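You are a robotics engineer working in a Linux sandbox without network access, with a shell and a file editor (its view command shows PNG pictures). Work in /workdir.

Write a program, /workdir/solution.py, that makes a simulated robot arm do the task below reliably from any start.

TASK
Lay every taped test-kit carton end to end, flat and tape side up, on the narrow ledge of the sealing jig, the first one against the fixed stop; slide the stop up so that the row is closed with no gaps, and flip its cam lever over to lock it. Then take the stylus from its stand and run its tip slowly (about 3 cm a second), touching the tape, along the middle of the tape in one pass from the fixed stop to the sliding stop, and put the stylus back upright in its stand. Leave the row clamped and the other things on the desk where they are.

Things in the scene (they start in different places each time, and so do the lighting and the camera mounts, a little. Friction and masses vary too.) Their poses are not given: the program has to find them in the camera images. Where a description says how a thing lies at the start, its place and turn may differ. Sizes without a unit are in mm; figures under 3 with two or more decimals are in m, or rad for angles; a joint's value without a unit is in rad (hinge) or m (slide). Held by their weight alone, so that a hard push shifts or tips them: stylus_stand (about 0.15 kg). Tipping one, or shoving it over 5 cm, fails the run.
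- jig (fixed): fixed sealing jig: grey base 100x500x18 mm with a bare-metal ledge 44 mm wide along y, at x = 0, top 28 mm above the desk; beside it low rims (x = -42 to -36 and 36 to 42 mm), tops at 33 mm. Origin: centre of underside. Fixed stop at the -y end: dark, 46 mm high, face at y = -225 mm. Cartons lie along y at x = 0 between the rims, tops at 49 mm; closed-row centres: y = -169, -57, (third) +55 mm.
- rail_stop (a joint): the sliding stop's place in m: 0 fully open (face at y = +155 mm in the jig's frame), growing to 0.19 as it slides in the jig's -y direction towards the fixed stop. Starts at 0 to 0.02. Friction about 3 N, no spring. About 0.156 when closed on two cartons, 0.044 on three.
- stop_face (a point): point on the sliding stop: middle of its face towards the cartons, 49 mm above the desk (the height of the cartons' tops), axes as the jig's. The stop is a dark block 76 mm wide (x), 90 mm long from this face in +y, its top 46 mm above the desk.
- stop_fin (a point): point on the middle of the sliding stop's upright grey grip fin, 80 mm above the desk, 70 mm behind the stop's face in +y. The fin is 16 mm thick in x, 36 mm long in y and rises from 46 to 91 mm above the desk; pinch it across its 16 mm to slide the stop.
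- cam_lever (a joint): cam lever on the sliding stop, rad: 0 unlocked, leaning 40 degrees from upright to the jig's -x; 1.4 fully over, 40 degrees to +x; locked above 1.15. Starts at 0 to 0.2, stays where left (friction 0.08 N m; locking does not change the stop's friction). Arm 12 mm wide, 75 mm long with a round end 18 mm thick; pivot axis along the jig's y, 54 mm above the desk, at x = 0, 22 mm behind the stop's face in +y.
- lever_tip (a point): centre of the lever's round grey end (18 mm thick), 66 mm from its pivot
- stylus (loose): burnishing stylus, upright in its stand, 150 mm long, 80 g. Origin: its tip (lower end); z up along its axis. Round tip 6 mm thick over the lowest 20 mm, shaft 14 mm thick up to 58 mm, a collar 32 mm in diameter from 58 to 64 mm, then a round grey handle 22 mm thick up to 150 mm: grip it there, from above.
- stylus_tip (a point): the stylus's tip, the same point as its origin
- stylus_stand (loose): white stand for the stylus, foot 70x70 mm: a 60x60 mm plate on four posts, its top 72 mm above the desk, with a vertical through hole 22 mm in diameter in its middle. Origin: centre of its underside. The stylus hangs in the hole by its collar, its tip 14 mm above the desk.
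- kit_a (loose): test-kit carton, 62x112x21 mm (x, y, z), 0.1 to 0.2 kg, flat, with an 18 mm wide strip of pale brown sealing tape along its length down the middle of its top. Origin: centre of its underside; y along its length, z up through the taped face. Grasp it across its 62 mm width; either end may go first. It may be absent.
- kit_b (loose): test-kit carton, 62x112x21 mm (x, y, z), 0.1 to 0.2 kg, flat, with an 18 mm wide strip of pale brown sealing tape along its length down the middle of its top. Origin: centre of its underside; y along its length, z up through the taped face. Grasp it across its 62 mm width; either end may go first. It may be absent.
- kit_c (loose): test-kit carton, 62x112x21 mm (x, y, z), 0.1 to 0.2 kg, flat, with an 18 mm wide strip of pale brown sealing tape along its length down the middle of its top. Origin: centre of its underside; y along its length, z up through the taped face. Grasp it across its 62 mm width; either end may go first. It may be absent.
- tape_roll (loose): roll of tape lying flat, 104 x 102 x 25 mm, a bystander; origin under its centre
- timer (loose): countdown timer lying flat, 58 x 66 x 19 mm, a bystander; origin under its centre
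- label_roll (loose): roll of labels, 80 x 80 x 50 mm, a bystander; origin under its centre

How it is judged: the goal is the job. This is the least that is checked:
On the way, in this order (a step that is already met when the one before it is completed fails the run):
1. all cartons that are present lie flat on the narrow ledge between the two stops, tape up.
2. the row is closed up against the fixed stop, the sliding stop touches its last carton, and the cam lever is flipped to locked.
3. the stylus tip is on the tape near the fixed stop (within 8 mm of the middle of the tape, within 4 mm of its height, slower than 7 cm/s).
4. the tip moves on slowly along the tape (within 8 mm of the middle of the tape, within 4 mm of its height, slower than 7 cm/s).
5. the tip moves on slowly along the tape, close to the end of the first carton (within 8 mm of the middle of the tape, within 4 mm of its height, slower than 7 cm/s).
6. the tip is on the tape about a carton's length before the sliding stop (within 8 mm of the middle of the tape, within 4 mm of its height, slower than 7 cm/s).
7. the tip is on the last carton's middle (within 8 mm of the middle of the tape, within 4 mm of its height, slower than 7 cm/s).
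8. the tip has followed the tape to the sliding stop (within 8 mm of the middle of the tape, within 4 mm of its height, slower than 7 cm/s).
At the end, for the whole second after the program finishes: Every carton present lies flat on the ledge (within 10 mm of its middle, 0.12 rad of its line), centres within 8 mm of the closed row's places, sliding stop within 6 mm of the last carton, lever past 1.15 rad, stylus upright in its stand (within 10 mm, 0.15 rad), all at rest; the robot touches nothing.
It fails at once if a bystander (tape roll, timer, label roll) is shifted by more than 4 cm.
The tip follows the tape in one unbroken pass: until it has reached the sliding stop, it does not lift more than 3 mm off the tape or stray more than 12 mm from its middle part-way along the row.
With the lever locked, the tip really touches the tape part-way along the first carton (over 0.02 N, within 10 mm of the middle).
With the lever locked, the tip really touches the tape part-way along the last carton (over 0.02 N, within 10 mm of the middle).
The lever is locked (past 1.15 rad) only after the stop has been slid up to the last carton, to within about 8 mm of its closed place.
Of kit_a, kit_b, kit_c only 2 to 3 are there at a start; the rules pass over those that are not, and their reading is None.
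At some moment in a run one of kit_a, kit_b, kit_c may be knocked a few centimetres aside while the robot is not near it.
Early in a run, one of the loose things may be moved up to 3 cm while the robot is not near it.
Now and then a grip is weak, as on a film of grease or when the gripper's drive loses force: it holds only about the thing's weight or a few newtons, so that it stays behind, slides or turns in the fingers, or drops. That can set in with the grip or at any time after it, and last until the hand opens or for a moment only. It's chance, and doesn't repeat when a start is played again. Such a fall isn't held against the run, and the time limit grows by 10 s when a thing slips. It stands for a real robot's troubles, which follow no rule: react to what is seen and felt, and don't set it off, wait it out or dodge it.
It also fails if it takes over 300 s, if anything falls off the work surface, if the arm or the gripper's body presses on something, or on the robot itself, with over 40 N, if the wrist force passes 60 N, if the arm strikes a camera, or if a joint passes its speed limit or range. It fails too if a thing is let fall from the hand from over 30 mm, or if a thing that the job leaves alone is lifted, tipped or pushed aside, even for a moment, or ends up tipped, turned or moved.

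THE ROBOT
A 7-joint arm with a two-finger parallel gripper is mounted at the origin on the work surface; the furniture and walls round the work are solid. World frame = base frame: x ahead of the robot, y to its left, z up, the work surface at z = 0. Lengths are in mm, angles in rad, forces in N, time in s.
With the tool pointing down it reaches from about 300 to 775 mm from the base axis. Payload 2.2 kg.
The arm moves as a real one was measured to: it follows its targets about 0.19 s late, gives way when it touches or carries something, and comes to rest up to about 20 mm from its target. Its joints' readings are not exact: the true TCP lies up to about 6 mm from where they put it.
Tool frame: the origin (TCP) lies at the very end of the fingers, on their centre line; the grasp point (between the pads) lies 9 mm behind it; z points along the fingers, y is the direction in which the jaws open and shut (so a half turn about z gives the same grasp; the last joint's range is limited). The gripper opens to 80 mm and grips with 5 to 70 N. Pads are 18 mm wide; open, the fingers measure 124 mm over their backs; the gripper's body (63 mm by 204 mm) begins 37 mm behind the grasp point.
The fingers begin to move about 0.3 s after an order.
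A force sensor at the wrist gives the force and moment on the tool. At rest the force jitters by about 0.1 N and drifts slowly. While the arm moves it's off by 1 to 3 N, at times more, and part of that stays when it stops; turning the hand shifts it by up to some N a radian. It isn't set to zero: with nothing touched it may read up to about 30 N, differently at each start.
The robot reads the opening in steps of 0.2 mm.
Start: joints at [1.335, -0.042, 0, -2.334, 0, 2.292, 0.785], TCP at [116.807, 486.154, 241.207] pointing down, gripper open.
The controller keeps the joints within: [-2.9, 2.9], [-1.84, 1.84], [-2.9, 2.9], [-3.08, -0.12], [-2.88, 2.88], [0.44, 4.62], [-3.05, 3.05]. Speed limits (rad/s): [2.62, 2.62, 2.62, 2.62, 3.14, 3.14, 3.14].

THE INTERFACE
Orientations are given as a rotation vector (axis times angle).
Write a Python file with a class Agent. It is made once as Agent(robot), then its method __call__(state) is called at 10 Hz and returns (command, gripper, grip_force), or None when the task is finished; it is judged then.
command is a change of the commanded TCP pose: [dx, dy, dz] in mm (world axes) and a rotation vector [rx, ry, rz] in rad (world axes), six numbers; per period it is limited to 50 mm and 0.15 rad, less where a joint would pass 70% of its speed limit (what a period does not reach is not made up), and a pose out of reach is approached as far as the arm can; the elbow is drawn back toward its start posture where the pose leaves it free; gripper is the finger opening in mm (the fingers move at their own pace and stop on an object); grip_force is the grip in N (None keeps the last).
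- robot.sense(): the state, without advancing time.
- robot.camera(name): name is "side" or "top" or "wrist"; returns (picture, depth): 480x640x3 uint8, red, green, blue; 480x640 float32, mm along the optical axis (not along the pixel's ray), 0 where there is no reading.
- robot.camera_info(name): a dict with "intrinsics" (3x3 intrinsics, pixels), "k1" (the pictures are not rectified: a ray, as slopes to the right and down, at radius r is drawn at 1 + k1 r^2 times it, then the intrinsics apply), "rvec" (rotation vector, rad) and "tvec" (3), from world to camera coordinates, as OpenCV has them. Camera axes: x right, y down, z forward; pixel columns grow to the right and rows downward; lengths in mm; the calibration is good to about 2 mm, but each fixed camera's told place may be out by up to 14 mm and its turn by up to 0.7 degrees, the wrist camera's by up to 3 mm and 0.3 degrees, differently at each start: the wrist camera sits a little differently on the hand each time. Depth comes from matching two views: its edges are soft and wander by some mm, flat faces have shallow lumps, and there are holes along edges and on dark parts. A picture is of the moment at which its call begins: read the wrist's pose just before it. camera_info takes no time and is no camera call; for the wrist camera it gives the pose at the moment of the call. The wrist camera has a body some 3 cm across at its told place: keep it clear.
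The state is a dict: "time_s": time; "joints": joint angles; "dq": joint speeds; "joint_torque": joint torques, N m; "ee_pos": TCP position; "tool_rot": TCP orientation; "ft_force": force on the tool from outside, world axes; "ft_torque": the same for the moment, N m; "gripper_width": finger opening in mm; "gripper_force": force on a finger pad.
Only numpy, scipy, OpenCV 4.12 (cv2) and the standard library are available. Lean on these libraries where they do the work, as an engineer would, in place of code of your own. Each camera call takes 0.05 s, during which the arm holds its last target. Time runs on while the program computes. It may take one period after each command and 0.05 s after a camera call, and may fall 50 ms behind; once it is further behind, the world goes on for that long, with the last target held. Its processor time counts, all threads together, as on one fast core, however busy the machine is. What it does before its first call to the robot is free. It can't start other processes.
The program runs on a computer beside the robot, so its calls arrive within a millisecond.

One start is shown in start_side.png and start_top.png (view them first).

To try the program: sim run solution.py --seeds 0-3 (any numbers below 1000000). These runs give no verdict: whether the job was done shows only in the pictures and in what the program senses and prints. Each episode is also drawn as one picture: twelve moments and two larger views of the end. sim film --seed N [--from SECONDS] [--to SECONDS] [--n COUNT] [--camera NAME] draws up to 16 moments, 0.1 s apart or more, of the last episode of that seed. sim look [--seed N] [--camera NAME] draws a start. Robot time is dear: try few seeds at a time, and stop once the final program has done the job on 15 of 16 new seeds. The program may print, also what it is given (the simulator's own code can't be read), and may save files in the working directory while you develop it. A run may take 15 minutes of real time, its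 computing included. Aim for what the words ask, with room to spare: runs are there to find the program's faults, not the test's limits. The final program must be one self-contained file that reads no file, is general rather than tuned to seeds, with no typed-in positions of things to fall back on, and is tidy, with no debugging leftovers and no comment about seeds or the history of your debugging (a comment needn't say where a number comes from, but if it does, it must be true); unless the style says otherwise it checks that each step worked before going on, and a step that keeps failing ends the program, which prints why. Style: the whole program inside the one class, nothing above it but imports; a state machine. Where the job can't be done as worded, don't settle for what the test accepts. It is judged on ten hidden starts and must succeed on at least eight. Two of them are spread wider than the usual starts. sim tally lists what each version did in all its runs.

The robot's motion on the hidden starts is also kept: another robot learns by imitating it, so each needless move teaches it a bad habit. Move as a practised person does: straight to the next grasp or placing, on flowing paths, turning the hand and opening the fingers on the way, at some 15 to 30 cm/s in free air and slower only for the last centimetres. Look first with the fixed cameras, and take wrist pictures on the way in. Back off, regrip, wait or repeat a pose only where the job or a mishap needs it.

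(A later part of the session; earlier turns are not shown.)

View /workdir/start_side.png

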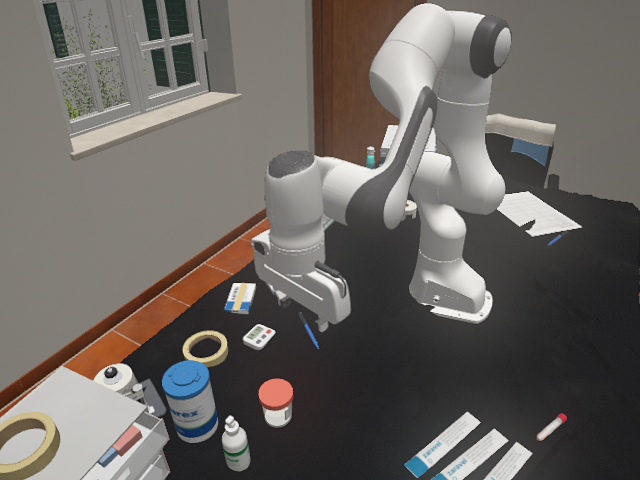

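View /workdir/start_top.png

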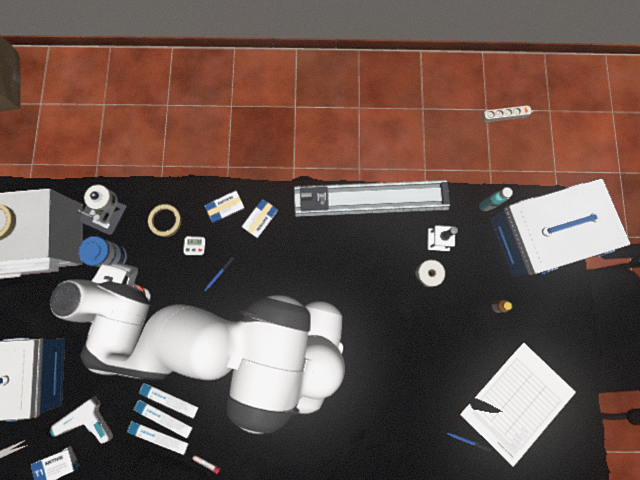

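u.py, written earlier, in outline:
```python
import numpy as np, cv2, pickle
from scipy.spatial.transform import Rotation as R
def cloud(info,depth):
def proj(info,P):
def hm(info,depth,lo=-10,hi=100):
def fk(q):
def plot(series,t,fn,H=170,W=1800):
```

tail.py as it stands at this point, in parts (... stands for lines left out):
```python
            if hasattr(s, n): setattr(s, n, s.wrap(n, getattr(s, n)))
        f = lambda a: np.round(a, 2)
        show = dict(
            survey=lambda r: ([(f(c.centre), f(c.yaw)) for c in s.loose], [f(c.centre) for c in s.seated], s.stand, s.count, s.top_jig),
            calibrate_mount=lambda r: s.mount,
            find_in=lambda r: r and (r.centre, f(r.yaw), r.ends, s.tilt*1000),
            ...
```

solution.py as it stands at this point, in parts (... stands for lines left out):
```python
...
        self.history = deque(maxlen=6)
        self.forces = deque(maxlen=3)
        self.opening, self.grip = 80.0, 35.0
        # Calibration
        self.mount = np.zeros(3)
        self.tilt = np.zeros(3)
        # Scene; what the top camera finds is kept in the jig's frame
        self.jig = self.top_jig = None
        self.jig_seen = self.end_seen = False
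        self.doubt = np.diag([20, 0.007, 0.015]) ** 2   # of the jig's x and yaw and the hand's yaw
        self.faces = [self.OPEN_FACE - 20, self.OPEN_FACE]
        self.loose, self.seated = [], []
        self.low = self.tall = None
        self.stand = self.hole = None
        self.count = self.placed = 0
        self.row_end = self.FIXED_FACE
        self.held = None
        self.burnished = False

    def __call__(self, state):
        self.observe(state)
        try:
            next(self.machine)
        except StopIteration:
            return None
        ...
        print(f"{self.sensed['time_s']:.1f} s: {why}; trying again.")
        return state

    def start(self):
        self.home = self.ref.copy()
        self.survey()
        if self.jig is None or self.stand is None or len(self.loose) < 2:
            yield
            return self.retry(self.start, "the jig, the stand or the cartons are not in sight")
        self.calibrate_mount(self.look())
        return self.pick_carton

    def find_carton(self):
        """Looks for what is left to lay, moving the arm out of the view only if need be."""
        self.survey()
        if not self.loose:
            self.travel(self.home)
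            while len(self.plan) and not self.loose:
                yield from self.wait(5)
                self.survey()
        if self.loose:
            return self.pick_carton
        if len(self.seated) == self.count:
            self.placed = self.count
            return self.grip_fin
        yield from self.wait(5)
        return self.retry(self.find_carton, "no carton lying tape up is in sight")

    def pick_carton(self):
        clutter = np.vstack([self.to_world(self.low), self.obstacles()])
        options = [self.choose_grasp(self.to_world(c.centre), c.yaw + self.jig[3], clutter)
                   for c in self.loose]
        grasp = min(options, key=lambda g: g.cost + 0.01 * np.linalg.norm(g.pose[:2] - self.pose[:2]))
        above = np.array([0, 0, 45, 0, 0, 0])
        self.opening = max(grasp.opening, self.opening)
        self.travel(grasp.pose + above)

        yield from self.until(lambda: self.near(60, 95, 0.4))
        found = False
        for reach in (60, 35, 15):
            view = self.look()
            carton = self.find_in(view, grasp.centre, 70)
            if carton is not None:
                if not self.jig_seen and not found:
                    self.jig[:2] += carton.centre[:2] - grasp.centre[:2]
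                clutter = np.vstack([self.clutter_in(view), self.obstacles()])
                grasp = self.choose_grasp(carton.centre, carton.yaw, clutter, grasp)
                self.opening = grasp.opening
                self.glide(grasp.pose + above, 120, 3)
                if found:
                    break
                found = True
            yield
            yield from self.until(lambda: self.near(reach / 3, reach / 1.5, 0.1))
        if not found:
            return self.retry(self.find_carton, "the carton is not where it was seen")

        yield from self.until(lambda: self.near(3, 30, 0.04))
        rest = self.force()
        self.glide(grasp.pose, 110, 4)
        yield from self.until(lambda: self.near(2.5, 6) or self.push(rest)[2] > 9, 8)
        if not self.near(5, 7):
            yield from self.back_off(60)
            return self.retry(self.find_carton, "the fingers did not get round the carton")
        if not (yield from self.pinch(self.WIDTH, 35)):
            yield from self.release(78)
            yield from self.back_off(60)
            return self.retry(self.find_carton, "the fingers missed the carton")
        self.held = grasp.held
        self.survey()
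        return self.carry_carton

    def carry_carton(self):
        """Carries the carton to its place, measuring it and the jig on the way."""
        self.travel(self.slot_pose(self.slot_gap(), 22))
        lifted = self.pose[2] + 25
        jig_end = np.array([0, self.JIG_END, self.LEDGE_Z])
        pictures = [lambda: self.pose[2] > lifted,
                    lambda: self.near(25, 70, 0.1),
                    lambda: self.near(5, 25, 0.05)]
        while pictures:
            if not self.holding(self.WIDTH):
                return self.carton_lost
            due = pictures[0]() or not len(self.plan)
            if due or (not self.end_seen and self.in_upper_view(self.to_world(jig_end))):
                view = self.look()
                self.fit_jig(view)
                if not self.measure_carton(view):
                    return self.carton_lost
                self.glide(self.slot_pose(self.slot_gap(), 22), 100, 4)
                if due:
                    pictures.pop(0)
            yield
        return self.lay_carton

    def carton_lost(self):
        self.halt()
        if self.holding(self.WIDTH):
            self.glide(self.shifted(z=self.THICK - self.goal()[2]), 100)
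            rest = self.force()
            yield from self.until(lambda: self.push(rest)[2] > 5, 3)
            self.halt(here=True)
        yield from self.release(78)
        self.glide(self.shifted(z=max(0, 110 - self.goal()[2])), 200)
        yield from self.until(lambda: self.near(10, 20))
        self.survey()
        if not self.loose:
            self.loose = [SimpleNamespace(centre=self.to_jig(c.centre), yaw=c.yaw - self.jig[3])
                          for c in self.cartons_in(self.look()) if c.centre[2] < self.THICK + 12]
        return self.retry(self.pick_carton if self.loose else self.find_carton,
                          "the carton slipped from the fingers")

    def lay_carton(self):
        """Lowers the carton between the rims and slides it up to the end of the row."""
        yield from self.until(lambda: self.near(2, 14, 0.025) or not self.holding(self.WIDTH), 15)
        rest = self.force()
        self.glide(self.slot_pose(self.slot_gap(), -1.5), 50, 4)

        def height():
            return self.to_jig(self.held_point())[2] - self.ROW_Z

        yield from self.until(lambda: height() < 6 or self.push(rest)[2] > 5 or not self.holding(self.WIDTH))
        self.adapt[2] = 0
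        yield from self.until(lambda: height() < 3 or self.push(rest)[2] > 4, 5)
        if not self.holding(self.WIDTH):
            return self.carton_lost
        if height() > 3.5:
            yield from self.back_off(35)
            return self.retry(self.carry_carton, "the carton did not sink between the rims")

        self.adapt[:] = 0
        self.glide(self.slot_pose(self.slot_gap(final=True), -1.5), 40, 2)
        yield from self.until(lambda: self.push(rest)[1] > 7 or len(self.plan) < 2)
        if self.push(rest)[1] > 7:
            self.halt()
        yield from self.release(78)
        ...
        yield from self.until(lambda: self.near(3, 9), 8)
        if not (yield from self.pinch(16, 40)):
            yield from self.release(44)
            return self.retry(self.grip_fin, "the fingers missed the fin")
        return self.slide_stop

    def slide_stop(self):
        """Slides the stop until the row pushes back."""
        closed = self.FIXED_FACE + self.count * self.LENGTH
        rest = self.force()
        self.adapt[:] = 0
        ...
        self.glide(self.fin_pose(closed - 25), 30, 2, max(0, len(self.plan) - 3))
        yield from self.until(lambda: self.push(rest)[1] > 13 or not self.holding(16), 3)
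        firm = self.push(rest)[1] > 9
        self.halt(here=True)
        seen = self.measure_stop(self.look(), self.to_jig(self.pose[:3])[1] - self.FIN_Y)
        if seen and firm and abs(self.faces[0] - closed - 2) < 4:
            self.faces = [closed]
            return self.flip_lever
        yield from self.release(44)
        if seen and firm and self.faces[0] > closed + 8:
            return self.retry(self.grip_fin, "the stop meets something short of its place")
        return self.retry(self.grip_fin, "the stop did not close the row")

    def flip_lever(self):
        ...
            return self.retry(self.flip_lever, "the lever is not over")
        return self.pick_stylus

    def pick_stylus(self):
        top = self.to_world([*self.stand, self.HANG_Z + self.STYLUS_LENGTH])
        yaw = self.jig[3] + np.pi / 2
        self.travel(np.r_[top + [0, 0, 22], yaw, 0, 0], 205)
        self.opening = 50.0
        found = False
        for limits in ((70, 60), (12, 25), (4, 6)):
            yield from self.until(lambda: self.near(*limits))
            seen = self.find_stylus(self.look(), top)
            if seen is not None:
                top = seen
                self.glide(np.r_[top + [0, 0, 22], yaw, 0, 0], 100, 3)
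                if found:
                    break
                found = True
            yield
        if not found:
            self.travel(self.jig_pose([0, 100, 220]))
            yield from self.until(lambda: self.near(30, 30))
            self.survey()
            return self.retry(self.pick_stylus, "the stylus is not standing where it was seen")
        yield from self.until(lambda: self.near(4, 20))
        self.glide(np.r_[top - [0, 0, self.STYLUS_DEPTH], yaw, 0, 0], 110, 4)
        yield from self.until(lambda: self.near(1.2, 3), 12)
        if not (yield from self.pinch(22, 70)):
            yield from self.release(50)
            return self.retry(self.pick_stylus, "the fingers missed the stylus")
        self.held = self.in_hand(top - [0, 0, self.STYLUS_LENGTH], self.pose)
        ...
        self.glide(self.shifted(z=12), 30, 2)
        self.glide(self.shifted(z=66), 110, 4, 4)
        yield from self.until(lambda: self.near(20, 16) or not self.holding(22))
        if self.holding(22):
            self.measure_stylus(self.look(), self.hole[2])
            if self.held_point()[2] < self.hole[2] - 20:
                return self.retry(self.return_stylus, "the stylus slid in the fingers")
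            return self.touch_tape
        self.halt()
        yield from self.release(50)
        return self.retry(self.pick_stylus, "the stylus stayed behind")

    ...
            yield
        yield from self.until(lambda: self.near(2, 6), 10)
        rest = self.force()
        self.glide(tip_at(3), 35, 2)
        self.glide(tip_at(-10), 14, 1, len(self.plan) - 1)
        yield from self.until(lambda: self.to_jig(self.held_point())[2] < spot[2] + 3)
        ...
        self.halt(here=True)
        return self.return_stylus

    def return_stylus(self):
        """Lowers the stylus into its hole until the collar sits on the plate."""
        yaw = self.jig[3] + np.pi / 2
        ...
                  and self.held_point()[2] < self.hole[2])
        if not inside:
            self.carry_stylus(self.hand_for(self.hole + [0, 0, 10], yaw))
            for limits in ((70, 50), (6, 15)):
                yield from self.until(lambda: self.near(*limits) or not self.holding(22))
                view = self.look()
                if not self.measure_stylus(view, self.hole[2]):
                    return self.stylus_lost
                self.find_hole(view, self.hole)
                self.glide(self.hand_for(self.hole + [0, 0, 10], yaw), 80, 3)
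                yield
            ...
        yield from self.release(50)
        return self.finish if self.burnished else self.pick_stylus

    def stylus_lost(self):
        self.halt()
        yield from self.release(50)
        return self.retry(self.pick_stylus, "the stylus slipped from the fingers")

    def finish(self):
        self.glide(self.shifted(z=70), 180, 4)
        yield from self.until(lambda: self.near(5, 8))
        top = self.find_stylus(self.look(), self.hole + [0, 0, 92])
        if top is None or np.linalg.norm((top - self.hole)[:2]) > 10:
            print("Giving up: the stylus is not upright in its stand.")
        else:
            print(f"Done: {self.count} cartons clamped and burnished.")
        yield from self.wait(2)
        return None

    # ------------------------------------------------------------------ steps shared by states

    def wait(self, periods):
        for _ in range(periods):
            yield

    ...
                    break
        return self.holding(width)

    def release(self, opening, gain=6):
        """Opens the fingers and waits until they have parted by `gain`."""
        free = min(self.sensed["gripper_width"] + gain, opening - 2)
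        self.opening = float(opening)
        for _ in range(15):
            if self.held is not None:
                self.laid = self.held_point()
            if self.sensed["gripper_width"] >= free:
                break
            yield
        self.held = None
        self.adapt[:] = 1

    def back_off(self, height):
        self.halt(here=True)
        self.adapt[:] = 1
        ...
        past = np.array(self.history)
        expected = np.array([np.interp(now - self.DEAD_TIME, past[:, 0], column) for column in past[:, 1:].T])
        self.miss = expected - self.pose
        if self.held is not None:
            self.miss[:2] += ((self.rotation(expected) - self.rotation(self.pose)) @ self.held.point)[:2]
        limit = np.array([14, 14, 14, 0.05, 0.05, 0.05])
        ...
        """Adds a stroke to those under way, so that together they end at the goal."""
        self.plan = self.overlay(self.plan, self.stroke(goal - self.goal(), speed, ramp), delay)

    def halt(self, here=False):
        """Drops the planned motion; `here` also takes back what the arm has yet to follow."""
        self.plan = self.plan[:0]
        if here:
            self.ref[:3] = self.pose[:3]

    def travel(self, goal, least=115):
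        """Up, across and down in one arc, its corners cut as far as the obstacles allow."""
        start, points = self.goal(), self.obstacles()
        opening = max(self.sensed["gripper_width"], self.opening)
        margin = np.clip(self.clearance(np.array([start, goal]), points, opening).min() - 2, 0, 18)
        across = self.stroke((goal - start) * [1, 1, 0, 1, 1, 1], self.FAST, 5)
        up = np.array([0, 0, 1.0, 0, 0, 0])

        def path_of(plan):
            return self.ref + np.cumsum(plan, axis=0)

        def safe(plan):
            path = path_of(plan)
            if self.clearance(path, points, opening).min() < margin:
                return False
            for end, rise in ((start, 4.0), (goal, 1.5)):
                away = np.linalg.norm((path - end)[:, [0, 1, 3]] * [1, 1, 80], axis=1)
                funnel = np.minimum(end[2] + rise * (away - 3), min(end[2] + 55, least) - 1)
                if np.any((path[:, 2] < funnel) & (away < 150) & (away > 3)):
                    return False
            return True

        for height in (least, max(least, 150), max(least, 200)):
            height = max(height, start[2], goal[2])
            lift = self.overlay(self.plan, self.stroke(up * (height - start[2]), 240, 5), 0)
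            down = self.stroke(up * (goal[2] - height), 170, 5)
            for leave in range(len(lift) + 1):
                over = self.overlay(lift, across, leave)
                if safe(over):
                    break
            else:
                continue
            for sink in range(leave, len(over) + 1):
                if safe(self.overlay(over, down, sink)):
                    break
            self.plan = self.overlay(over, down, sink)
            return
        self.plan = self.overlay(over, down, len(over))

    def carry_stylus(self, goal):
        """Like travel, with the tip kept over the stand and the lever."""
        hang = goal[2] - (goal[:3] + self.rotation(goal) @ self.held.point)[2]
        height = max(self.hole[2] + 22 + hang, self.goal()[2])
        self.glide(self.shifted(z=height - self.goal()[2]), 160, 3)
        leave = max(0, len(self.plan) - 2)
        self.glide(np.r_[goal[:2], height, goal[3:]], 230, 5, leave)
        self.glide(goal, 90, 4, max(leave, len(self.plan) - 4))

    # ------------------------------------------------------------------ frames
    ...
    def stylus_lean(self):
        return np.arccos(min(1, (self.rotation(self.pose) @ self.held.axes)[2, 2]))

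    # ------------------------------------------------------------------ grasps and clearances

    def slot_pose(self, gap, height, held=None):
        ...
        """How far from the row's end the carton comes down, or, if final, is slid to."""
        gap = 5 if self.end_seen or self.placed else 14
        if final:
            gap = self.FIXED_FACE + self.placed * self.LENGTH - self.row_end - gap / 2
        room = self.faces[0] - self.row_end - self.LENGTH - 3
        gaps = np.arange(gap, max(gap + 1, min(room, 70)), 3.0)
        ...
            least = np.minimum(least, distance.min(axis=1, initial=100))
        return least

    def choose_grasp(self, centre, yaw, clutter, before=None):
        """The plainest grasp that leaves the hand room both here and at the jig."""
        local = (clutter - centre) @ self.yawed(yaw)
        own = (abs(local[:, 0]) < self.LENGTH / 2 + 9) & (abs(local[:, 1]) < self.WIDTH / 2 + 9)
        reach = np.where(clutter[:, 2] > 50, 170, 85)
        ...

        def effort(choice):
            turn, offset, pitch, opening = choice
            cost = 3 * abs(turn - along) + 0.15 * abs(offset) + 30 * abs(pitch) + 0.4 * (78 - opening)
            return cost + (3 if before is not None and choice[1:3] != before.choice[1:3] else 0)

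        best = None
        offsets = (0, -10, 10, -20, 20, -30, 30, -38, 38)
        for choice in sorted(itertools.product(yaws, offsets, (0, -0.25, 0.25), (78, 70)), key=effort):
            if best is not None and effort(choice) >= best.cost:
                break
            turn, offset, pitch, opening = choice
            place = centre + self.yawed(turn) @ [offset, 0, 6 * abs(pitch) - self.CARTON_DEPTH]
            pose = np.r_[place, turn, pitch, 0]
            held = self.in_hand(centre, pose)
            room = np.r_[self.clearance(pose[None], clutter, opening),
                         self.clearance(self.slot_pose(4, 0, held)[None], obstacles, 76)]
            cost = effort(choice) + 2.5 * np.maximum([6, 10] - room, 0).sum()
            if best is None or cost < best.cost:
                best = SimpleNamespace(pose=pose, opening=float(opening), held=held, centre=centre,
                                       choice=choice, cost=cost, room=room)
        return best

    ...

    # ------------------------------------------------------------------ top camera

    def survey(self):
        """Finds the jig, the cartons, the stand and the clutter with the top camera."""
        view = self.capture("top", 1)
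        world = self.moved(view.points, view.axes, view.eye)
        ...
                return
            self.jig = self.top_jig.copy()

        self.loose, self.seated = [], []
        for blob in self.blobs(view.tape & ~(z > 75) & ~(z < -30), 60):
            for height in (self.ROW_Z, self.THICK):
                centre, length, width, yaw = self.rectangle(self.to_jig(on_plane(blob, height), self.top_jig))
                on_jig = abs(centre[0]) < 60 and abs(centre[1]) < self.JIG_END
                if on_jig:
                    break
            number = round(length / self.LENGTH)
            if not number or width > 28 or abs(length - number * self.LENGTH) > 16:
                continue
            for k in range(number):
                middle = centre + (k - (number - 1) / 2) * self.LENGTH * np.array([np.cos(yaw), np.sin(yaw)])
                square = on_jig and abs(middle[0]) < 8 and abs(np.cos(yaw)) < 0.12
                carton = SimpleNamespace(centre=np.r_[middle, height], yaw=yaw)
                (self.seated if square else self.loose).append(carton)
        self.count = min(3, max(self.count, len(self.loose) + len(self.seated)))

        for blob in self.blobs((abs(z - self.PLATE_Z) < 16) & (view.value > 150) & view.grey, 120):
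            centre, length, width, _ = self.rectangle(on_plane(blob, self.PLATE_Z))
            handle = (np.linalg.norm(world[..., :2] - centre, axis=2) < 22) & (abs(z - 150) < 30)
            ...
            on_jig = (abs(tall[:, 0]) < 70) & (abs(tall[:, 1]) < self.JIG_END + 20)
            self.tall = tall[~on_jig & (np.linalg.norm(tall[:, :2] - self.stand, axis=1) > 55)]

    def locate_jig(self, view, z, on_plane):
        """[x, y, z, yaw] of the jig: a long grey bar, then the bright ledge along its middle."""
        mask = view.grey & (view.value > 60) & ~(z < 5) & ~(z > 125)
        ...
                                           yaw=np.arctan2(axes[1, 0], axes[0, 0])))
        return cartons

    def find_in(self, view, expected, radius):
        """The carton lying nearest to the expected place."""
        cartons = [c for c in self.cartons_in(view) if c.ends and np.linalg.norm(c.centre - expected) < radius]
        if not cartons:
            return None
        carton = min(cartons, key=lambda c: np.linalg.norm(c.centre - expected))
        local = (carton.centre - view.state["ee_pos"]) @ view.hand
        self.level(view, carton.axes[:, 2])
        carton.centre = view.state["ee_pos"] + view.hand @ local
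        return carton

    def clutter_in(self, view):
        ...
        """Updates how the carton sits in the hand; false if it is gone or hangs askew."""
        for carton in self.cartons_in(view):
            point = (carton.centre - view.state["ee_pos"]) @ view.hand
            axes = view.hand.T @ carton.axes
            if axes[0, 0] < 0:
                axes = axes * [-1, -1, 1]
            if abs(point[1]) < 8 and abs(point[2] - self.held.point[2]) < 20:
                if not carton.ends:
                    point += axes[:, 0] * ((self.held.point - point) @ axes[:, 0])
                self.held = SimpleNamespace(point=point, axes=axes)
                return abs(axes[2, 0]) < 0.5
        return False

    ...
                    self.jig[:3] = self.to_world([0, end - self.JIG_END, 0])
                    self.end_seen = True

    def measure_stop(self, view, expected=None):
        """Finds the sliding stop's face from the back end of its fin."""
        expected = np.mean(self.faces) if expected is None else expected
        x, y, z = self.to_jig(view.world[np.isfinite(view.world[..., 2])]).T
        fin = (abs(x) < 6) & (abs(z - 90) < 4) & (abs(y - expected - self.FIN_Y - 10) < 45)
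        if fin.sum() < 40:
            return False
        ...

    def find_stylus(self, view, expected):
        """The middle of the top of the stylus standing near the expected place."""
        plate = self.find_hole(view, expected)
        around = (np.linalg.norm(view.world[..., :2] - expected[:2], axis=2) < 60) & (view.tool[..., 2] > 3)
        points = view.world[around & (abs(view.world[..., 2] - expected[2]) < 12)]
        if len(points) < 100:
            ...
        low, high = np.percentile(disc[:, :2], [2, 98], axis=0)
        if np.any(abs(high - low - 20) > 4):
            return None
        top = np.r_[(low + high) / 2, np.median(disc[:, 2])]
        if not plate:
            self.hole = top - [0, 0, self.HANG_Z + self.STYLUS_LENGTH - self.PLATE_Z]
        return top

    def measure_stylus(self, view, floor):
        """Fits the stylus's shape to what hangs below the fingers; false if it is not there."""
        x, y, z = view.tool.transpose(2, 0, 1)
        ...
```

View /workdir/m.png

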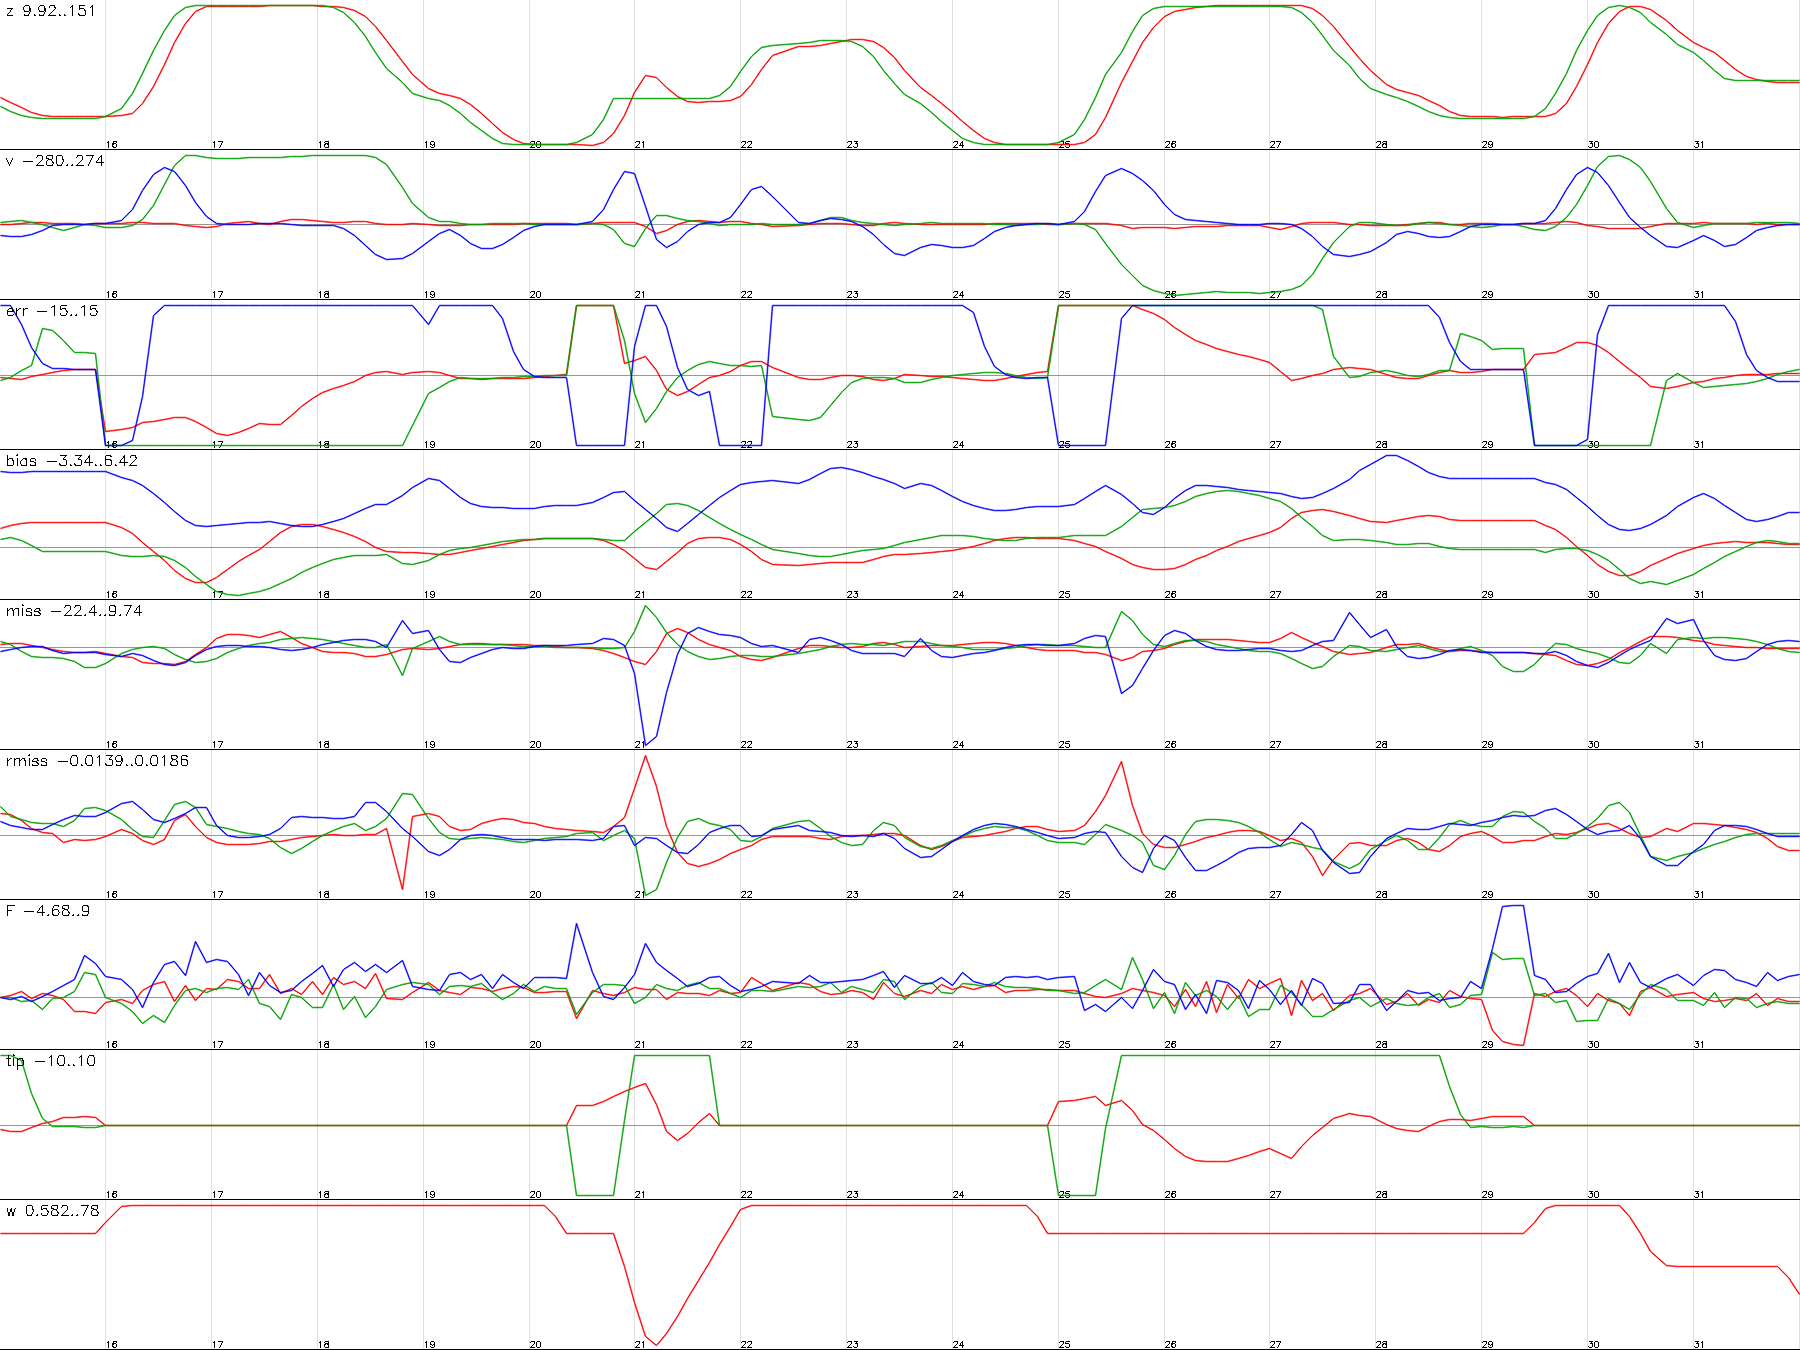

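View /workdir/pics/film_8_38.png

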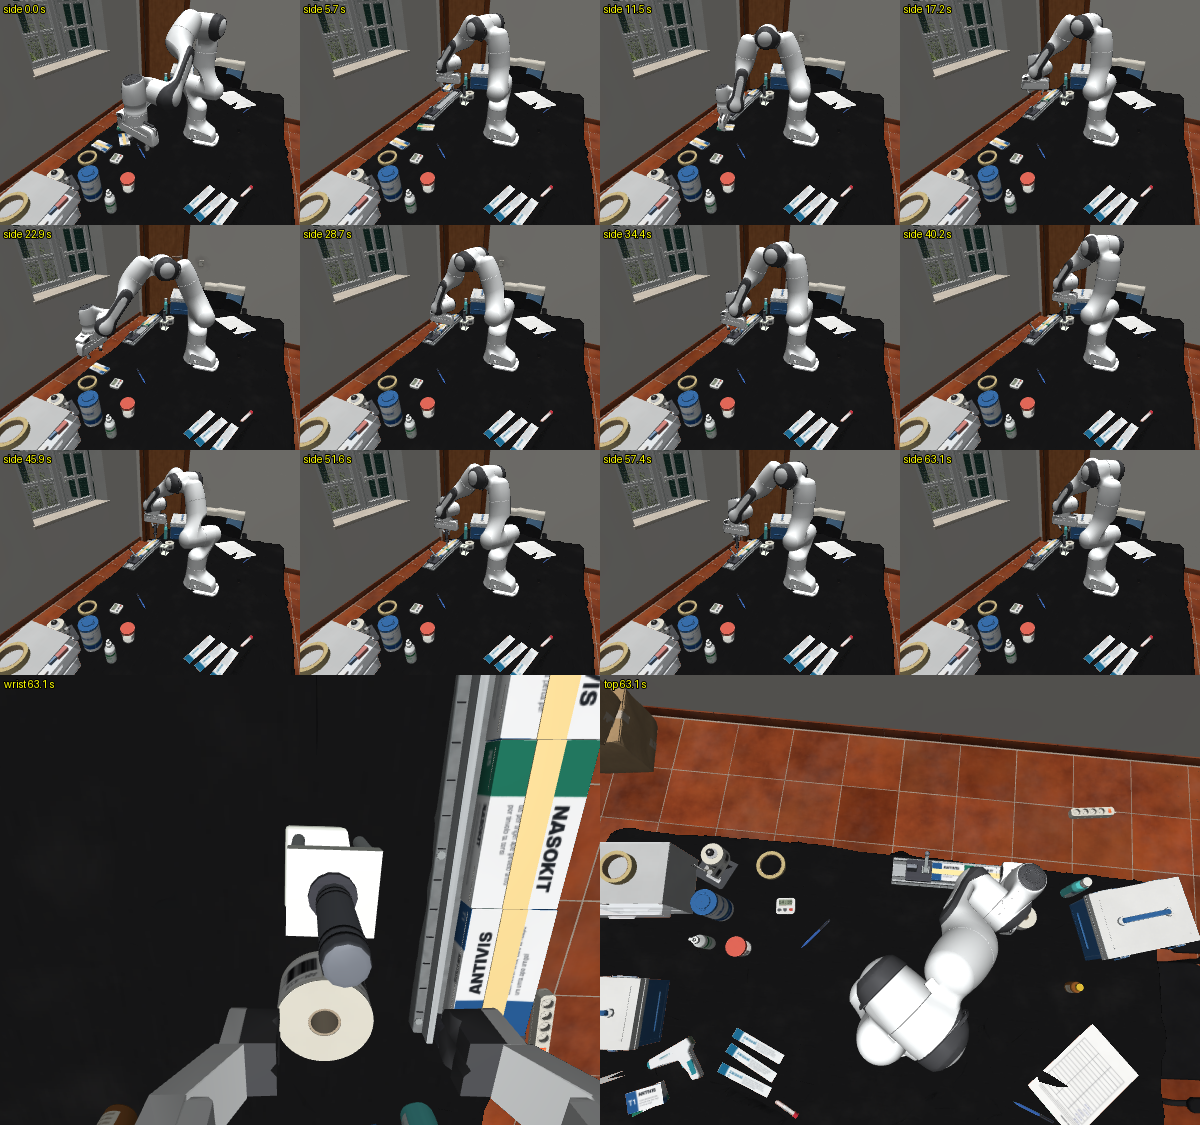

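```bash
cd /workdir; python3 - <<'E'
from ed import *
e=Ed()
e.between("        # Calibration\n","    def __call__",'''        # Calibration
        self.mount = np.zeros(3)                  # wrist camera's seat, tool frame
        self.tilt = np.zeros(3)                   # hand's unread turn, in the arm's plane
        self.lens = self.top_level = self.top_height = None
        # Scene; what the top camera finds is kept in the jig's frame
        self.jig = self.top_jig = None
        self.jig_seen = self.end_seen = False
        self.doubt = np.diag([20, 0.007, 0.015]) ** 2   # of the jig's x and yaw and the hand's yaw
        self.faces = [self.OPEN_FACE - 20, self.OPEN_FACE]   # where the sliding stop may be
        self.loose = []
        self.accounted = False
        self.low = self.tall = self.stand = self.hole = None
        # Progress
        self.count = self.placed = 0
        self.row_end = self.FIXED_FACE
        self.held = self.grasp = self.free_spot = self.parking = None
        self.tape = self.tip_rest = None
        self.burnished = False

''')
e.between("    def start(self):","    def lay_carton(self):",'''    def start(self):
        self.survey()
        if self.jig is None or self.stand is None or not self.loose:
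            yield
            return self.retry(self.start, "the jig, the stand or the cartons are not in sight")
        self.calibrate_mount(self.look())
        return self.pick_carton

    def find_carton(self):
        """Looks for what is left to lay, moving the arm out of the view only if need be."""
        def clear():
            return self.accounted or (self.loose and not self.strays())

        self.survey()
        for point in ([-60, 400, 170], [-100, -60, 220]):
            if not clear():
                self.travel(self.jig_pose(point))
                while len(self.plan) and not clear():
                    yield from self.wait(5)
                    self.survey()
                self.brake()
        if self.loose:
            return self.pick_carton
        if self.accounted:
            return self.grip_fin
        return self.retry(self.find_carton, "a carton is missing or is not lying tape up")

    def pick_carton(self):
        clutter = np.vstack([self.to_world(self.low), self.obstacles()])
        options = [self.choose_grasp(self.to_world(c.centre), self.yawed(c.yaw + self.jig[3]), clutter)
                   for c in self.strays()[:1] or self.loose]
        grasp = min(options, key=lambda g: g.cost + 0.01 * np.linalg.norm(g.pose[:2] - self.pose[:2]))
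        self.opening = max(grasp.opening, self.opening)
        self.travel(grasp.above)

        sightings = 0
        for limits in ((60, 95, 0.4), (20, 40, 0.1), (8, 20, 0.1)):
            yield from self.until(lambda: self.near(*limits))
            view = self.look()
            carton = self.find_in(view, grasp.centre)
            if carton is not None:
                if not self.jig_seen and not sightings:
                    self.jig[:2] += carton.centre[:2] - grasp.centre[:2]
                clutter = np.vstack([self.clutter_in(view), self.obstacles()])
                grasp = self.choose_grasp(carton.centre, carton.axes, clutter, grasp)
                self.opening = grasp.opening
                self.glide(grasp.above, 120, 3)
                sightings += 1
                if sightings == 2:
                    break
            yield
        if not sightings:
            return self.retry(self.find_carton, "the carton is not where it was seen")

        yield from self.until(lambda: self.near(3, 30, 0.04))
        rest = self.force()
        self.glide(grasp.pose, 110, 4)
        yield from self.until(lambda: self.near(2.5, 6) or self.push(rest)[2] > 9, 8)
        if not self.near(5, 7):
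            yield from self.back_off(60)
            return self.retry(self.find_carton, "the fingers did not get round the carton")
        if not (yield from self.pinch(self.WIDTH, 35)):
            yield from self.release(78)
            yield from self.back_off(60)
            return self.retry(self.find_carton, "the fingers missed the carton")
        self.grasp, self.held = grasp, grasp.held
        if self.free_spot is None:
            self.free_spot = grasp.centre
        self.survey()
        if not self.strays():
            return self.carry_carton
        if not self.on_jig(self.to_jig(grasp.centre)):
            yield from self.release(78)
            return self.retry(self.pick_carton, "a carton on the jig is out of place")
        if self.strays()[0].centre[1] > self.row_end + 1.5 * self.LENGTH + 12:
            return self.carry_carton
        self.parking = self.hand_for(self.free_spot, grasp.pose[3])
        return self.park_carton

    def carry_carton(self):
        """Carries the carton to its place, measuring it and the jig on the way."""
        self.travel(self.slot_pose(self.slot_gap(), 22))
        lifted = self.pose[2] + 25
        jig_end = np.array([0, self.JIG_END, self.LEDGE_Z])
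        pictures = [lambda: self.pose[2] > lifted,
                    lambda: self.near(25, 70, 0.1),
                    lambda: self.near(5, 25, 0.05)]
        while pictures:
            if not self.holding(self.WIDTH):
                return self.retry(self.seek_carton, "the carton slipped from the fingers")
            due = pictures[0]() or not len(self.plan)
            if due or (not self.end_seen and self.in_upper_view(self.to_world(jig_end))):
                view = self.look()
                self.fit_jig(view)
                if self.measure_carton(view):
                    self.glide(self.slot_pose(self.slot_gap(), 22), 100, 4)
                elif due:
                    self.parking = (self.grasp.pose if len(pictures) == 3 else
                                    self.slot_pose(self.slot_gap(), 0, self.grasp.held))
                    return self.retry(self.park_carton, "the carton has turned in the fingers")
                if due:
                    pictures.pop(0)
            yield
        return self.lay_carton

    def park_carton(self):
        """Sets the carton down by feel, to be picked up afresh."""
        self.brake()
        self.travel(self.parking + [0, 0, 45, 0, 0, 0])
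        yield from self.until(lambda: self.near(4, 15) or not self.holding(self.WIDTH))
        if self.holding(self.WIDTH):
            rest = self.force()
            self.glide(self.parking - [0, 0, 4, 0, 0, 0], 60)
            yield from self.until(lambda: self.push(rest)[2] > 7, 2)
            self.halt()
            yield from self.release(78)
        return self.seek_carton

    def seek_carton(self):
        """Opens the hand, rises and looks for a carton that was left or dropped."""
        self.brake()
        self.held, self.opening = None, 78.0
        self.glide(self.shifted(z=max(0, 105 - self.goal()[2])), 150)
        yield from self.until(lambda: self.near(10, 10) and self.sensed["gripper_width"] > 70)
        below = [SimpleNamespace(centre=self.to_jig(c.centre), yaw=c.yaw - self.jig[3])
                 for c in self.cartons_in(self.look()) if c.ends]
        self.survey(also=[c for c in below if not self.on_jig(c.centre)])
        return self.pick_carton if self.accounted and self.loose else self.find_carton

''')
e.r("""        if not self.holding(self.WIDTH):
            return self.carton_lost
        if height()""","""        if not self.holding(self.WIDTH):
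            return self.retry(self.seek_carton, "the carton slipped from the fingers")
        if height()""")
e.r("""            self.halt()
        yield from self.release(78)
        self.row_end = max(self.to_jig(self.laid)[1] + self.LENGTH / 2,""","""            self.halt()
        laid = yield from self.release(78)
        self.row_end = max(self.to_jig(laid)[1] + self.LENGTH / 2,""")
e.between("    def release(self","    def back_off",'''    def release(self, opening, gain=6):
        """Opens the fingers until they have parted by `gain`; returns where the thing was left."""
        free = min(self.sensed["gripper_width"] + gain, opening - 2)
        self.opening = float(opening)
        for _ in range(15):
            if self.sensed["gripper_width"] >= free:
                break
            yield
        left = None if self.held is None else self.held_point()
        self.held = None
        self.adapt[:] = 1
        return left

''')
e.r("- self.row_end - gap / 2","- self.row_end - gap / 3")
e.between("    def halt(self, here=False):","    def travel(",'''    def halt(self):
        """Stops a slow motion and takes back what the arm, held up by a contact, has yet to follow."""
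        self.plan = self.plan[:0]
        self.ref[:3] = self.pose[:3]

    def brake(self):
        """Drops the planned motion and slows to rest."""
        self.plan = (self.plan[:1, None] * np.array([[0.85], [0.5], [0.15]])).reshape(-1, 6)

''')
e.r("""        self.halt()
        if self.push(rest)[2] < 1.0:""","""        self.plan = self.plan[:0]
        if self.push(rest)[2] < 1.0:""")
e.t=e.t.replace("self.halt(here=True)","self.halt()")
e.r("""        start, points = self.goal(), self.obstacles()
""","""        start, points = self.goal(), self.obstacles()
        if np.linalg.norm((goal - start)[[0, 1, 3]] * [1, 1, 80]) < 40 and start[2] > goal[2] - 10:
            return self.glide(goal, 150)
""")
e.r("margin = np.clip(self.clearance(np.array([start, goal]), points, opening).min() - 2, 0, 18)",
    "margin = min(self.clearance(np.array([self.ref, start, goal]), points, opening).min() - 2, 18)")
e.r("        if self.held is not None:\n            x, _, z = self.held.point","        if self.held is not None and self.holding(self.WIDTH):\n            x, _, z = self.held.point")

# fin
e.r("""            return self.retry(self.grip_fin, "the fingers missed the fin")
""","""            return self.retry(self.grip_fin, "the fingers missed the fin")
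        self.survey()
        if self.loose:
            yield from self.release(44)
            return self.retry(self.find_carton, "a carton is not in the row")
""")
e.r("        seen = self.measure_stop(self.look(), self.to_jig(self.pose[:3])[1] - self.FIN_Y)\n","        self.faces = [self.to_jig(self.pose[:3])[1] - self.FIN_Y]\n        seen = self.measure_stop(self.look())\n")
e.r("closed - 2) < 4","closed - 3) < 4")
e.between("""        if seen and firm and self.faces[0] > closed + 8""","""        return self.retry(self.grip_fin, "the stop did not close""","")
e.r("def measure_stop(self, view, expected=None):","def measure_stop(self, view):")
e.r("        expected = np.mean(self.faces) if expected is None else expected\n","")
e.r("(abs(y - expected - self.FIN_Y - 10) < 45)","(abs(y - np.mean(self.faces) - self.FIN_Y - 20) < 70)")

# stylus
e.between("    def pick_stylus(self):","        yield from self.until(lambda: self.near(4, 20))",'''    def pick_stylus(self):
        top = self.to_world([*self.stand, self.HANG_Z + self.STYLUS_LENGTH])
        yaw = self.jig[3] + np.pi / 2
        self.travel(np.r_[top + [0, 0, 22], yaw, 0, 0], 205)
        self.opening = 50.0
        found = False
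        for limits in ((60, 60), (6, 14), (3, 5)):
            yield from self.until(lambda: self.near(*limits) and self.sensed["gripper_width"] > 40)
            view = self.look()
            if self.find_hole(view, top):
                top = self.hole + [0, 0, self.HANG_Z + self.STYLUS_LENGTH - self.PLATE_Z]
            seen = self.find_stylus(view, top)
            top = top if seen is None else seen
            self.glide(np.r_[top + [0, 0, 22], yaw, 0, 0], 100, 3)
            found = found or seen is not None
            if seen is not None and self.near(8, 16):
                break
            yield
        if not found:
            self.travel(self.jig_pose([0, 200, 220]))
            yield from self.until(lambda: self.near(30, 30))
            self.survey()
            return self.retry(self.pick_stylus, "the stylus is not standing in its stand")
        if self.hole is None:
            self.hole = top - [0, 0, self.HANG_Z + self.STYLUS_LENGTH - self.PLATE_Z]
''')
e.r("        plate = self.find_hole(view, expected)\n","")
e.between("        top = np.r_[(low + high) / 2","    def measure_stylus","        return np.r_[(low + high) / 2, np.median(disc[:, 2])]\n\n")
e.between("        if self.holding(22):\n            self.measure_stylus","        self.glide(tip_at(3)",'''        if not self.measure_stylus(self.look(), self.hole[2]):
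            return self.stylus_lost
        if self.stylus_slipped():
            return self.retry(self.return_stylus, "the stylus has moved in the fingers")
        return self.touch_tape

    def touch_tape(self):
        """Brings the tip down on the tape beside the fixed stop."""
        yaw = self.jig[3] + np.pi / 2
        spot = np.array([0, self.FIXED_FACE + self.PASS_MARGIN, self.ROW_Z])

        def tip_at(height):
            return self.hand_for(self.to_world(spot + [0, 0, height]), yaw)

        self.carry_stylus(tip_at(12))
        for limits in ((35, 40), (5, 12)):
            yield from self.until(lambda: self.near(*limits) or not self.holding(22))
            view = self.look()
            if not self.measure_stylus(view, self.to_world(spot)[2]):
                return self.stylus_lost
            if self.stylus_slipped():
                self.brake()
                return self.retry(self.return_stylus, "the stylus has moved in the fingers")
            tape = self.tape_in(view, spot[1] + 10)
            if tape is not None:
                spot[[0, 2]] = tape
            self.glide(tip_at(12), 80, 3)
            yield
        yield from self.until(lambda: self.near(2, 6), 10)
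        rest = self.force()
''')
e.between("        self.plan = self.plan[:0]\n        if self.push(rest)[2] < 1.0:","    def return_stylus",'''        self.plan = self.plan[:0]
        # A hand that sinks on without meeting a force has the stylus sliding up in it.
        if self.push(rest)[2] < 1.0 or self.to_jig(self.held_point())[2] < spot[2] - 3:
            return self.retry(self.return_stylus, "the tip did not press on the tape")
        self.tape, self.tip_rest = spot, rest
        return self.burnish

    def burnish(self):
        """Runs the tip along the tape, steering by the camera and pressing by feel."""
        line, end = self.tape, self.faces[0] - self.PASS_MARGIN
        offset = np.clip(self.to_jig(self.held_point())[2] - line[2], -1, 1)
        speed, off_tape, floor = 0.0, 0, -np.inf
        self.adapt[2] = 0
        for tick in itertools.count(1):
            if not self.holding(22):
                return self.stylus_lost
            tip = self.to_jig(self.held_point())
            if tick % 8 == 0 or (tick % 2 == 0 and abs(tip[2] - line[2] - offset) > 1.2):
                view = self.look()
                self.measure_stylus(view, self.to_world(line)[2])
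                tip = self.to_jig(self.held_point())
                tape = self.tape_in(view, min(tip[1], end - 45))
                if tape is not None:
                    line[[0, 2]] = tape
            height = tip[2] - line[2] - offset
            if tip[1] > end - 1.5:
                break
            off_tape = off_tape + 1 if height > 4 or abs(tip[0] - line[0]) > 11 else 0
            if off_tape > 4 or self.stylus_lean() > 0.75 or tick > 250:
                return self.retry(self.return_stylus, "the tip left the tape")

            # The hand may sink only slowly: a stylus that turns in the fingers then trails
            # along the tape instead of being pressed flat.
            floor = max(floor - 0.06, self.pose[2] - 1.5)
            lift = 0.25 * (self.push(self.tip_rest)[2] - self.PASS_FORCE)
            if height > 1:
                lift = min(lift, 0) - 0.5 * (height - 1)
            elif self.pose[2] < floor:
                lift = max(lift, 0)
            self.ref[2] += np.clip(lift, -1.5, 1)

            aim = self.to_jig(self.ref[:3] + self.rotation(self.ref) @ self.held.point)
            speed = min(speed + 10, self.PASS_SPEED, max(0, end - aim[1]) / self.DT)
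            step = [np.clip(0.3 * (line[0] - aim[0]), -0.7, 0.7), speed * self.DT, 0]
            self.plan = np.tile(np.r_[self.yawed(self.jig[3]) @ step, 0, 0, 0], (2, 1))
            yield
        self.burnished = True
        self.halt()
        return self.return_stylus

''')
e.r("""            for limits in ((70, 50), (6, 15)):
""","""            for limits in ((130, 50), (60, 50), (6, 15)):
""")
e.r("""                if not self.measure_stylus(view, self.hole[2]):
                    return self.stylus_lost
                self.find_hole""","""                if not self.measure_stylus(view, self.hole[2]):
                    return self.stylus_lost
                self.find_hole""")
e.between("    def stylus_lost(self):","    # ------------------------------------------------------------------ steps shared",'''    def stylus_lost(self):
        self.brake()
        self.held, self.opening = None, 50.0
        self.glide(self.shifted(z=max(0, 190 - self.goal()[2])), 120)
        yield from self.until(lambda: self.near(10, 10))
        return self.retry(self.pick_stylus, "the stylus slipped from the fingers")

    def finish(self):
        self.glide(self.shifted(z=70), 180, 4)
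        yield from self.until(lambda: self.near(5, 8))
        view = self.look()
        self.find_hole(view, self.hole)
        top = self.find_stylus(view, self.hole + [0, 0, self.HANG_Z + self.STYLUS_LENGTH - self.PLATE_Z])
        if top is None or np.linalg.norm((top - self.hole)[:2]) > 10:
            return self.retry(self.pick_stylus, "the stylus is not upright in its stand")
        yield from self.wait(2)
        print(f"Done: {self.count} cartons clamped and burnished.")
        return None

''')
e.r("""        return self.touch_tape

    def touch_tape""","""        return self.return_stylus if self.burnished else self.touch_tape

    def touch_tape""")
e.r("""    # ------------------------------------------------------------------ grasps and""",'''    def stylus_slipped(self):
        reach = np.linalg.norm(self.held.point)
        return abs(reach - self.STYLUS_LENGTH + self.STYLUS_DEPTH) > 7 or self.stylus_lean() > 0.12

    def on_jig(self, point):
        return abs(point[0]) < 75 and abs(point[1]) < self.JIG_END

    def strays(self):
        """The cartons that lie on the jig but not in the row, from the fixed stop on."""
        return sorted((c for c in self.loose if self.on_jig(c.centre)), key=lambda c: c.centre[1])

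    # ------------------------------------------------------------------ grasps and''')

# grasps
e.between("    def choose_grasp(","        local = (clutter - centre)",'''    def choose_grasp(self, centre, axes, clutter, before=None):
        """The plainest grasp that leaves the hand room both here and at the jig."""
        yaw = np.arctan2(axes[1, 0], axes[0, 0])
        slope = axes @ self.yawed(-yaw) if axes[2, 2] < np.cos(0.05) else np.eye(3)
''')
e.r("cost = 3 * abs(turn - along) + 0.15 * abs(offset) + 30 * abs(pitch)","cost = 3 * abs(turn - along) + 0.3 * abs(offset) + 14 * abs(pitch)")
e.r("offsets, (0, -0.25, 0.25), (78, 70))","offsets, pitches, (78, 70))")
e.r("offsets = (0, -10, 10, -20, 20, -30, 30, -38, 38)","offsets, pitches = (0, -12, 12, -25, 25, -38, 38), (0, -0.15, 0.15, -0.3, 0.3)")
e.between("            place = centre + self.yawed(turn)","            room = np.r_[",'''            level = np.array([offset, 0, 6 * abs(pitch) - self.CARTON_DEPTH, 0, pitch, 0])
            held = self.in_hand(np.zeros(3), level)
            rotation = slope @ self.yawed(turn) @ held.axes.T
            pose = self.pose_of(centre - rotation @ held.point, rotation, turn)
''')
e.r("np.maximum([6, 10] - room","np.maximum([6, 8] - room")
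e.r("""                best = SimpleNamespace(pose=pose, opening=float(opening), held=held, centre=centre,
                                       choice=choice, cost=cost, room=room)""","""                best = SimpleNamespace(pose=pose, above=pose + np.r_[45 * slope[:, 2], 0, 0, 0], held=held,
                                       opening=float(opening), centre=centre, choice=choice, cost=cost, room=room)""")
e.r("def find_in(self, view, expected, radius):","def find_in(self, view, expected):");e.r("- expected) < radius]","- expected) < 70]")
e.r("""        self.level(view, carton.axes[:, 2])
        carton.centre = view.state["ee_pos"] + view.hand @ local
""","""        axes = view.hand.T @ carton.axes
        if carton.centre[2] < self.THICK + 6:
            self.level(view, carton.axes[:, 2])
        carton.centre, carton.axes = view.state["ee_pos"] + view.hand @ local, view.hand @ axes
""")
e.r("return abs(axes[2, 0]) < 0.5","return axes[:, 0] @ self.grasp.held.axes[:, 0] > np.cos(0.3)")

# survey
e.r("    def survey(self):\n","    def survey(self, also=()):\n")
e.r("        self.loose, self.seated = [], []\n        for blob in self.blobs(view.tape & ~(z > 75)","        cartons = list(also)\n        for blob in self.blobs(view.tape & ~(z > 110)")
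e.between("            for height in (self.ROW_Z, self.THICK):","        for blob in self.blobs((abs(z - self.PLATE_Z)",'''            for height in (self.ROW_Z, self.THICK):
                centre, length, width, yaw = self.rectangle(self.to_jig(on_plane(blob, height), self.top_jig))
                if self.on_jig(centre):
                    break
            number = round(length / self.LENGTH)
            if number and width < 28 and abs(length - number * self.LENGTH) < 16:
                for k in np.arange(number) - (number - 1) / 2:
                    middle = np.r_[centre + k * self.LENGTH * np.array([np.cos(yaw), np.sin(yaw)]), height]
                    if all(np.linalg.norm(middle - c.centre) > 40 for c in also):
                        cartons.append(SimpleNamespace(centre=middle, yaw=yaw))
        self.take_stock(cartons)

''')
e.r("    def locate_jig(self",'''    def take_stock(self, cartons):
        """Tells the loose cartons from the row, which is revised only when all are in sight."""
        gripped = self.held is not None
        if gripped:
            cartons = [c for c in cartons if np.linalg.norm(self.to_world(c.centre) - self.held_point()) > 40]
        self.count = min(3, max(self.count, len(cartons) + gripped))
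        self.accounted = len(cartons) + gripped == self.count
        self.loose, seated = [], []
        for carton in sorted(cartons, key=lambda c: c.centre[1]):
            square = self.on_jig(carton.centre) and abs(carton.centre[0]) < 7 and abs(np.cos(carton.yaw)) < 0.1
            (seated if square else self.loose).append(carton)
        ends = [self.FIXED_FACE] + [c.centre[1] + self.LENGTH / 2 for c in seated]
        if self.accounted and (len(seated) != self.placed or abs(ends[-1] - self.row_end) > 9):
            self.placed = sum(end < self.FIXED_FACE + k * self.LENGTH + 12 for k, end in enumerate(ends)) - 1
            self.row_end = ends[self.placed] + (3 if self.placed else 0)
            self.loose += seated[self.placed:]

    def locate_jig(self''')
e.save()
s=open('tail.py').read()
s=s.replace("carton_lost","seek_carton park_carton").replace("[f(c.centre) for c in s.seated], s.stand, s.count, s.top_jig","s.accounted, s.placed, s.row_end, s.stand, s.count")
open('tail.py','w').write(s)
E
python3 off.py | grep -v "^ \[\|^\[\[" | cut -c1-200; grep -n "self.home\|self.seated\|self.laid\|self.rest\b" solution.py
cat > a7.py <<'E'
from u import *
from solution import Agent
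import glob
for f in sorted(glob.glob('looks/*.png')):
    b,g,r=cv2.imread(f).astype(np.float32).transpose(2,0,1);v=np.maximum(np.maximum(r,g),b)
    t=(np.minimum(r,g)-b>.1*v)&(v>80)&(g>.75*r)&(g<1.06*r);t[:165]=0;t[300:]=0;t[:,:100]=0;t[:,330:]=0
    o=[]
    for m in Agent.blobs(t,60):
        _,l,w,_=Agent.rectangle(np.argwhere(m)*3.1);ok=w<28 and abs(l-112)<16
        if not(l>90 and w>85):o.append('%d/%d%s'%(l,w,'' if ok else '!'))
    print(f[6:8],*o,end=' | ')
E
python3 a7.py
```

```text
(array([ 11.356, -15.424,   3.346,   0.017,  -0.003,   0.04 ]), 80.0, 35.0) 0.19342923164367676
[ 468.035 -140.599    0.       0.072] [namespace(centre=array([-76.804, 418.005,  21.   ]), yaw=np.float64(2.3562633994855506)), namespace(centre=array([ -2.544, 562.525,  21.   ]), yaw=np.float64(0.1
(array([ 14.722,  -5.259, -13.759,   0.007,   0.   ,   0.011]), 80.0, 35.0) 0.17824268341064453
[ 477.527 -189.202    0.      -0.068] [namespace(centre=array([-67.758, 346.771,  21.   ]), yaw=np.float64(3.0199024370558214)), namespace(centre=array([-65.548, 503.368,  21.   ]), yaw=np.float64(1.6
10 113/16 111/16 | 11 110/16 113/17 112/16 | 12 109/16 107/18 114/18 | 13 112/18 112/16 | 14 105/17 113/17 111/15 | 15 111/16 112/16 116/17 | 16 109/16 107/17 114/16 | 17 112/17 114/17 116/18 | 18 106/19 108/16 | 19 110/17 113/16 112/15 | 20 114/16 112/16 | 21 111/17 111/18 114/17 | 22 111/16 110/17 112/16 | 23 110/15 113/17 | 24 112/16 116/16 | 25 107/17 109/17 | 26 110/17 108/18 | 27 110/17 108/16 | 28 113/16 114/17 | 29 110/16 110/16 113/17 | 30 111/15 109/17 | 31 107/17 108/15 110/18 | 32 110/17 114/17 | 33 107/16 108/17 112/17 | 34 110/16 112/17 110/17 | 35 114/16 113/16 | 36 108/18 110/17 112/18 | 37 112/18 110/17 | 38 109/17 109/17 114/17 | 39 112/17 112/17 | 40 109/17 112/16 115/17 | 41 111/15 113/18 113/16 | 42 112/16 110/16 112/16 | 43 108/16 112/19 | 44 112/16 110/16 | 45 111/16 109/16 114/16 | 46 105/17 112/18 | 47 113/15 113/18 115/16 | 48 110/17 109/16 109/18 | 49 111/16 113/16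 |
```

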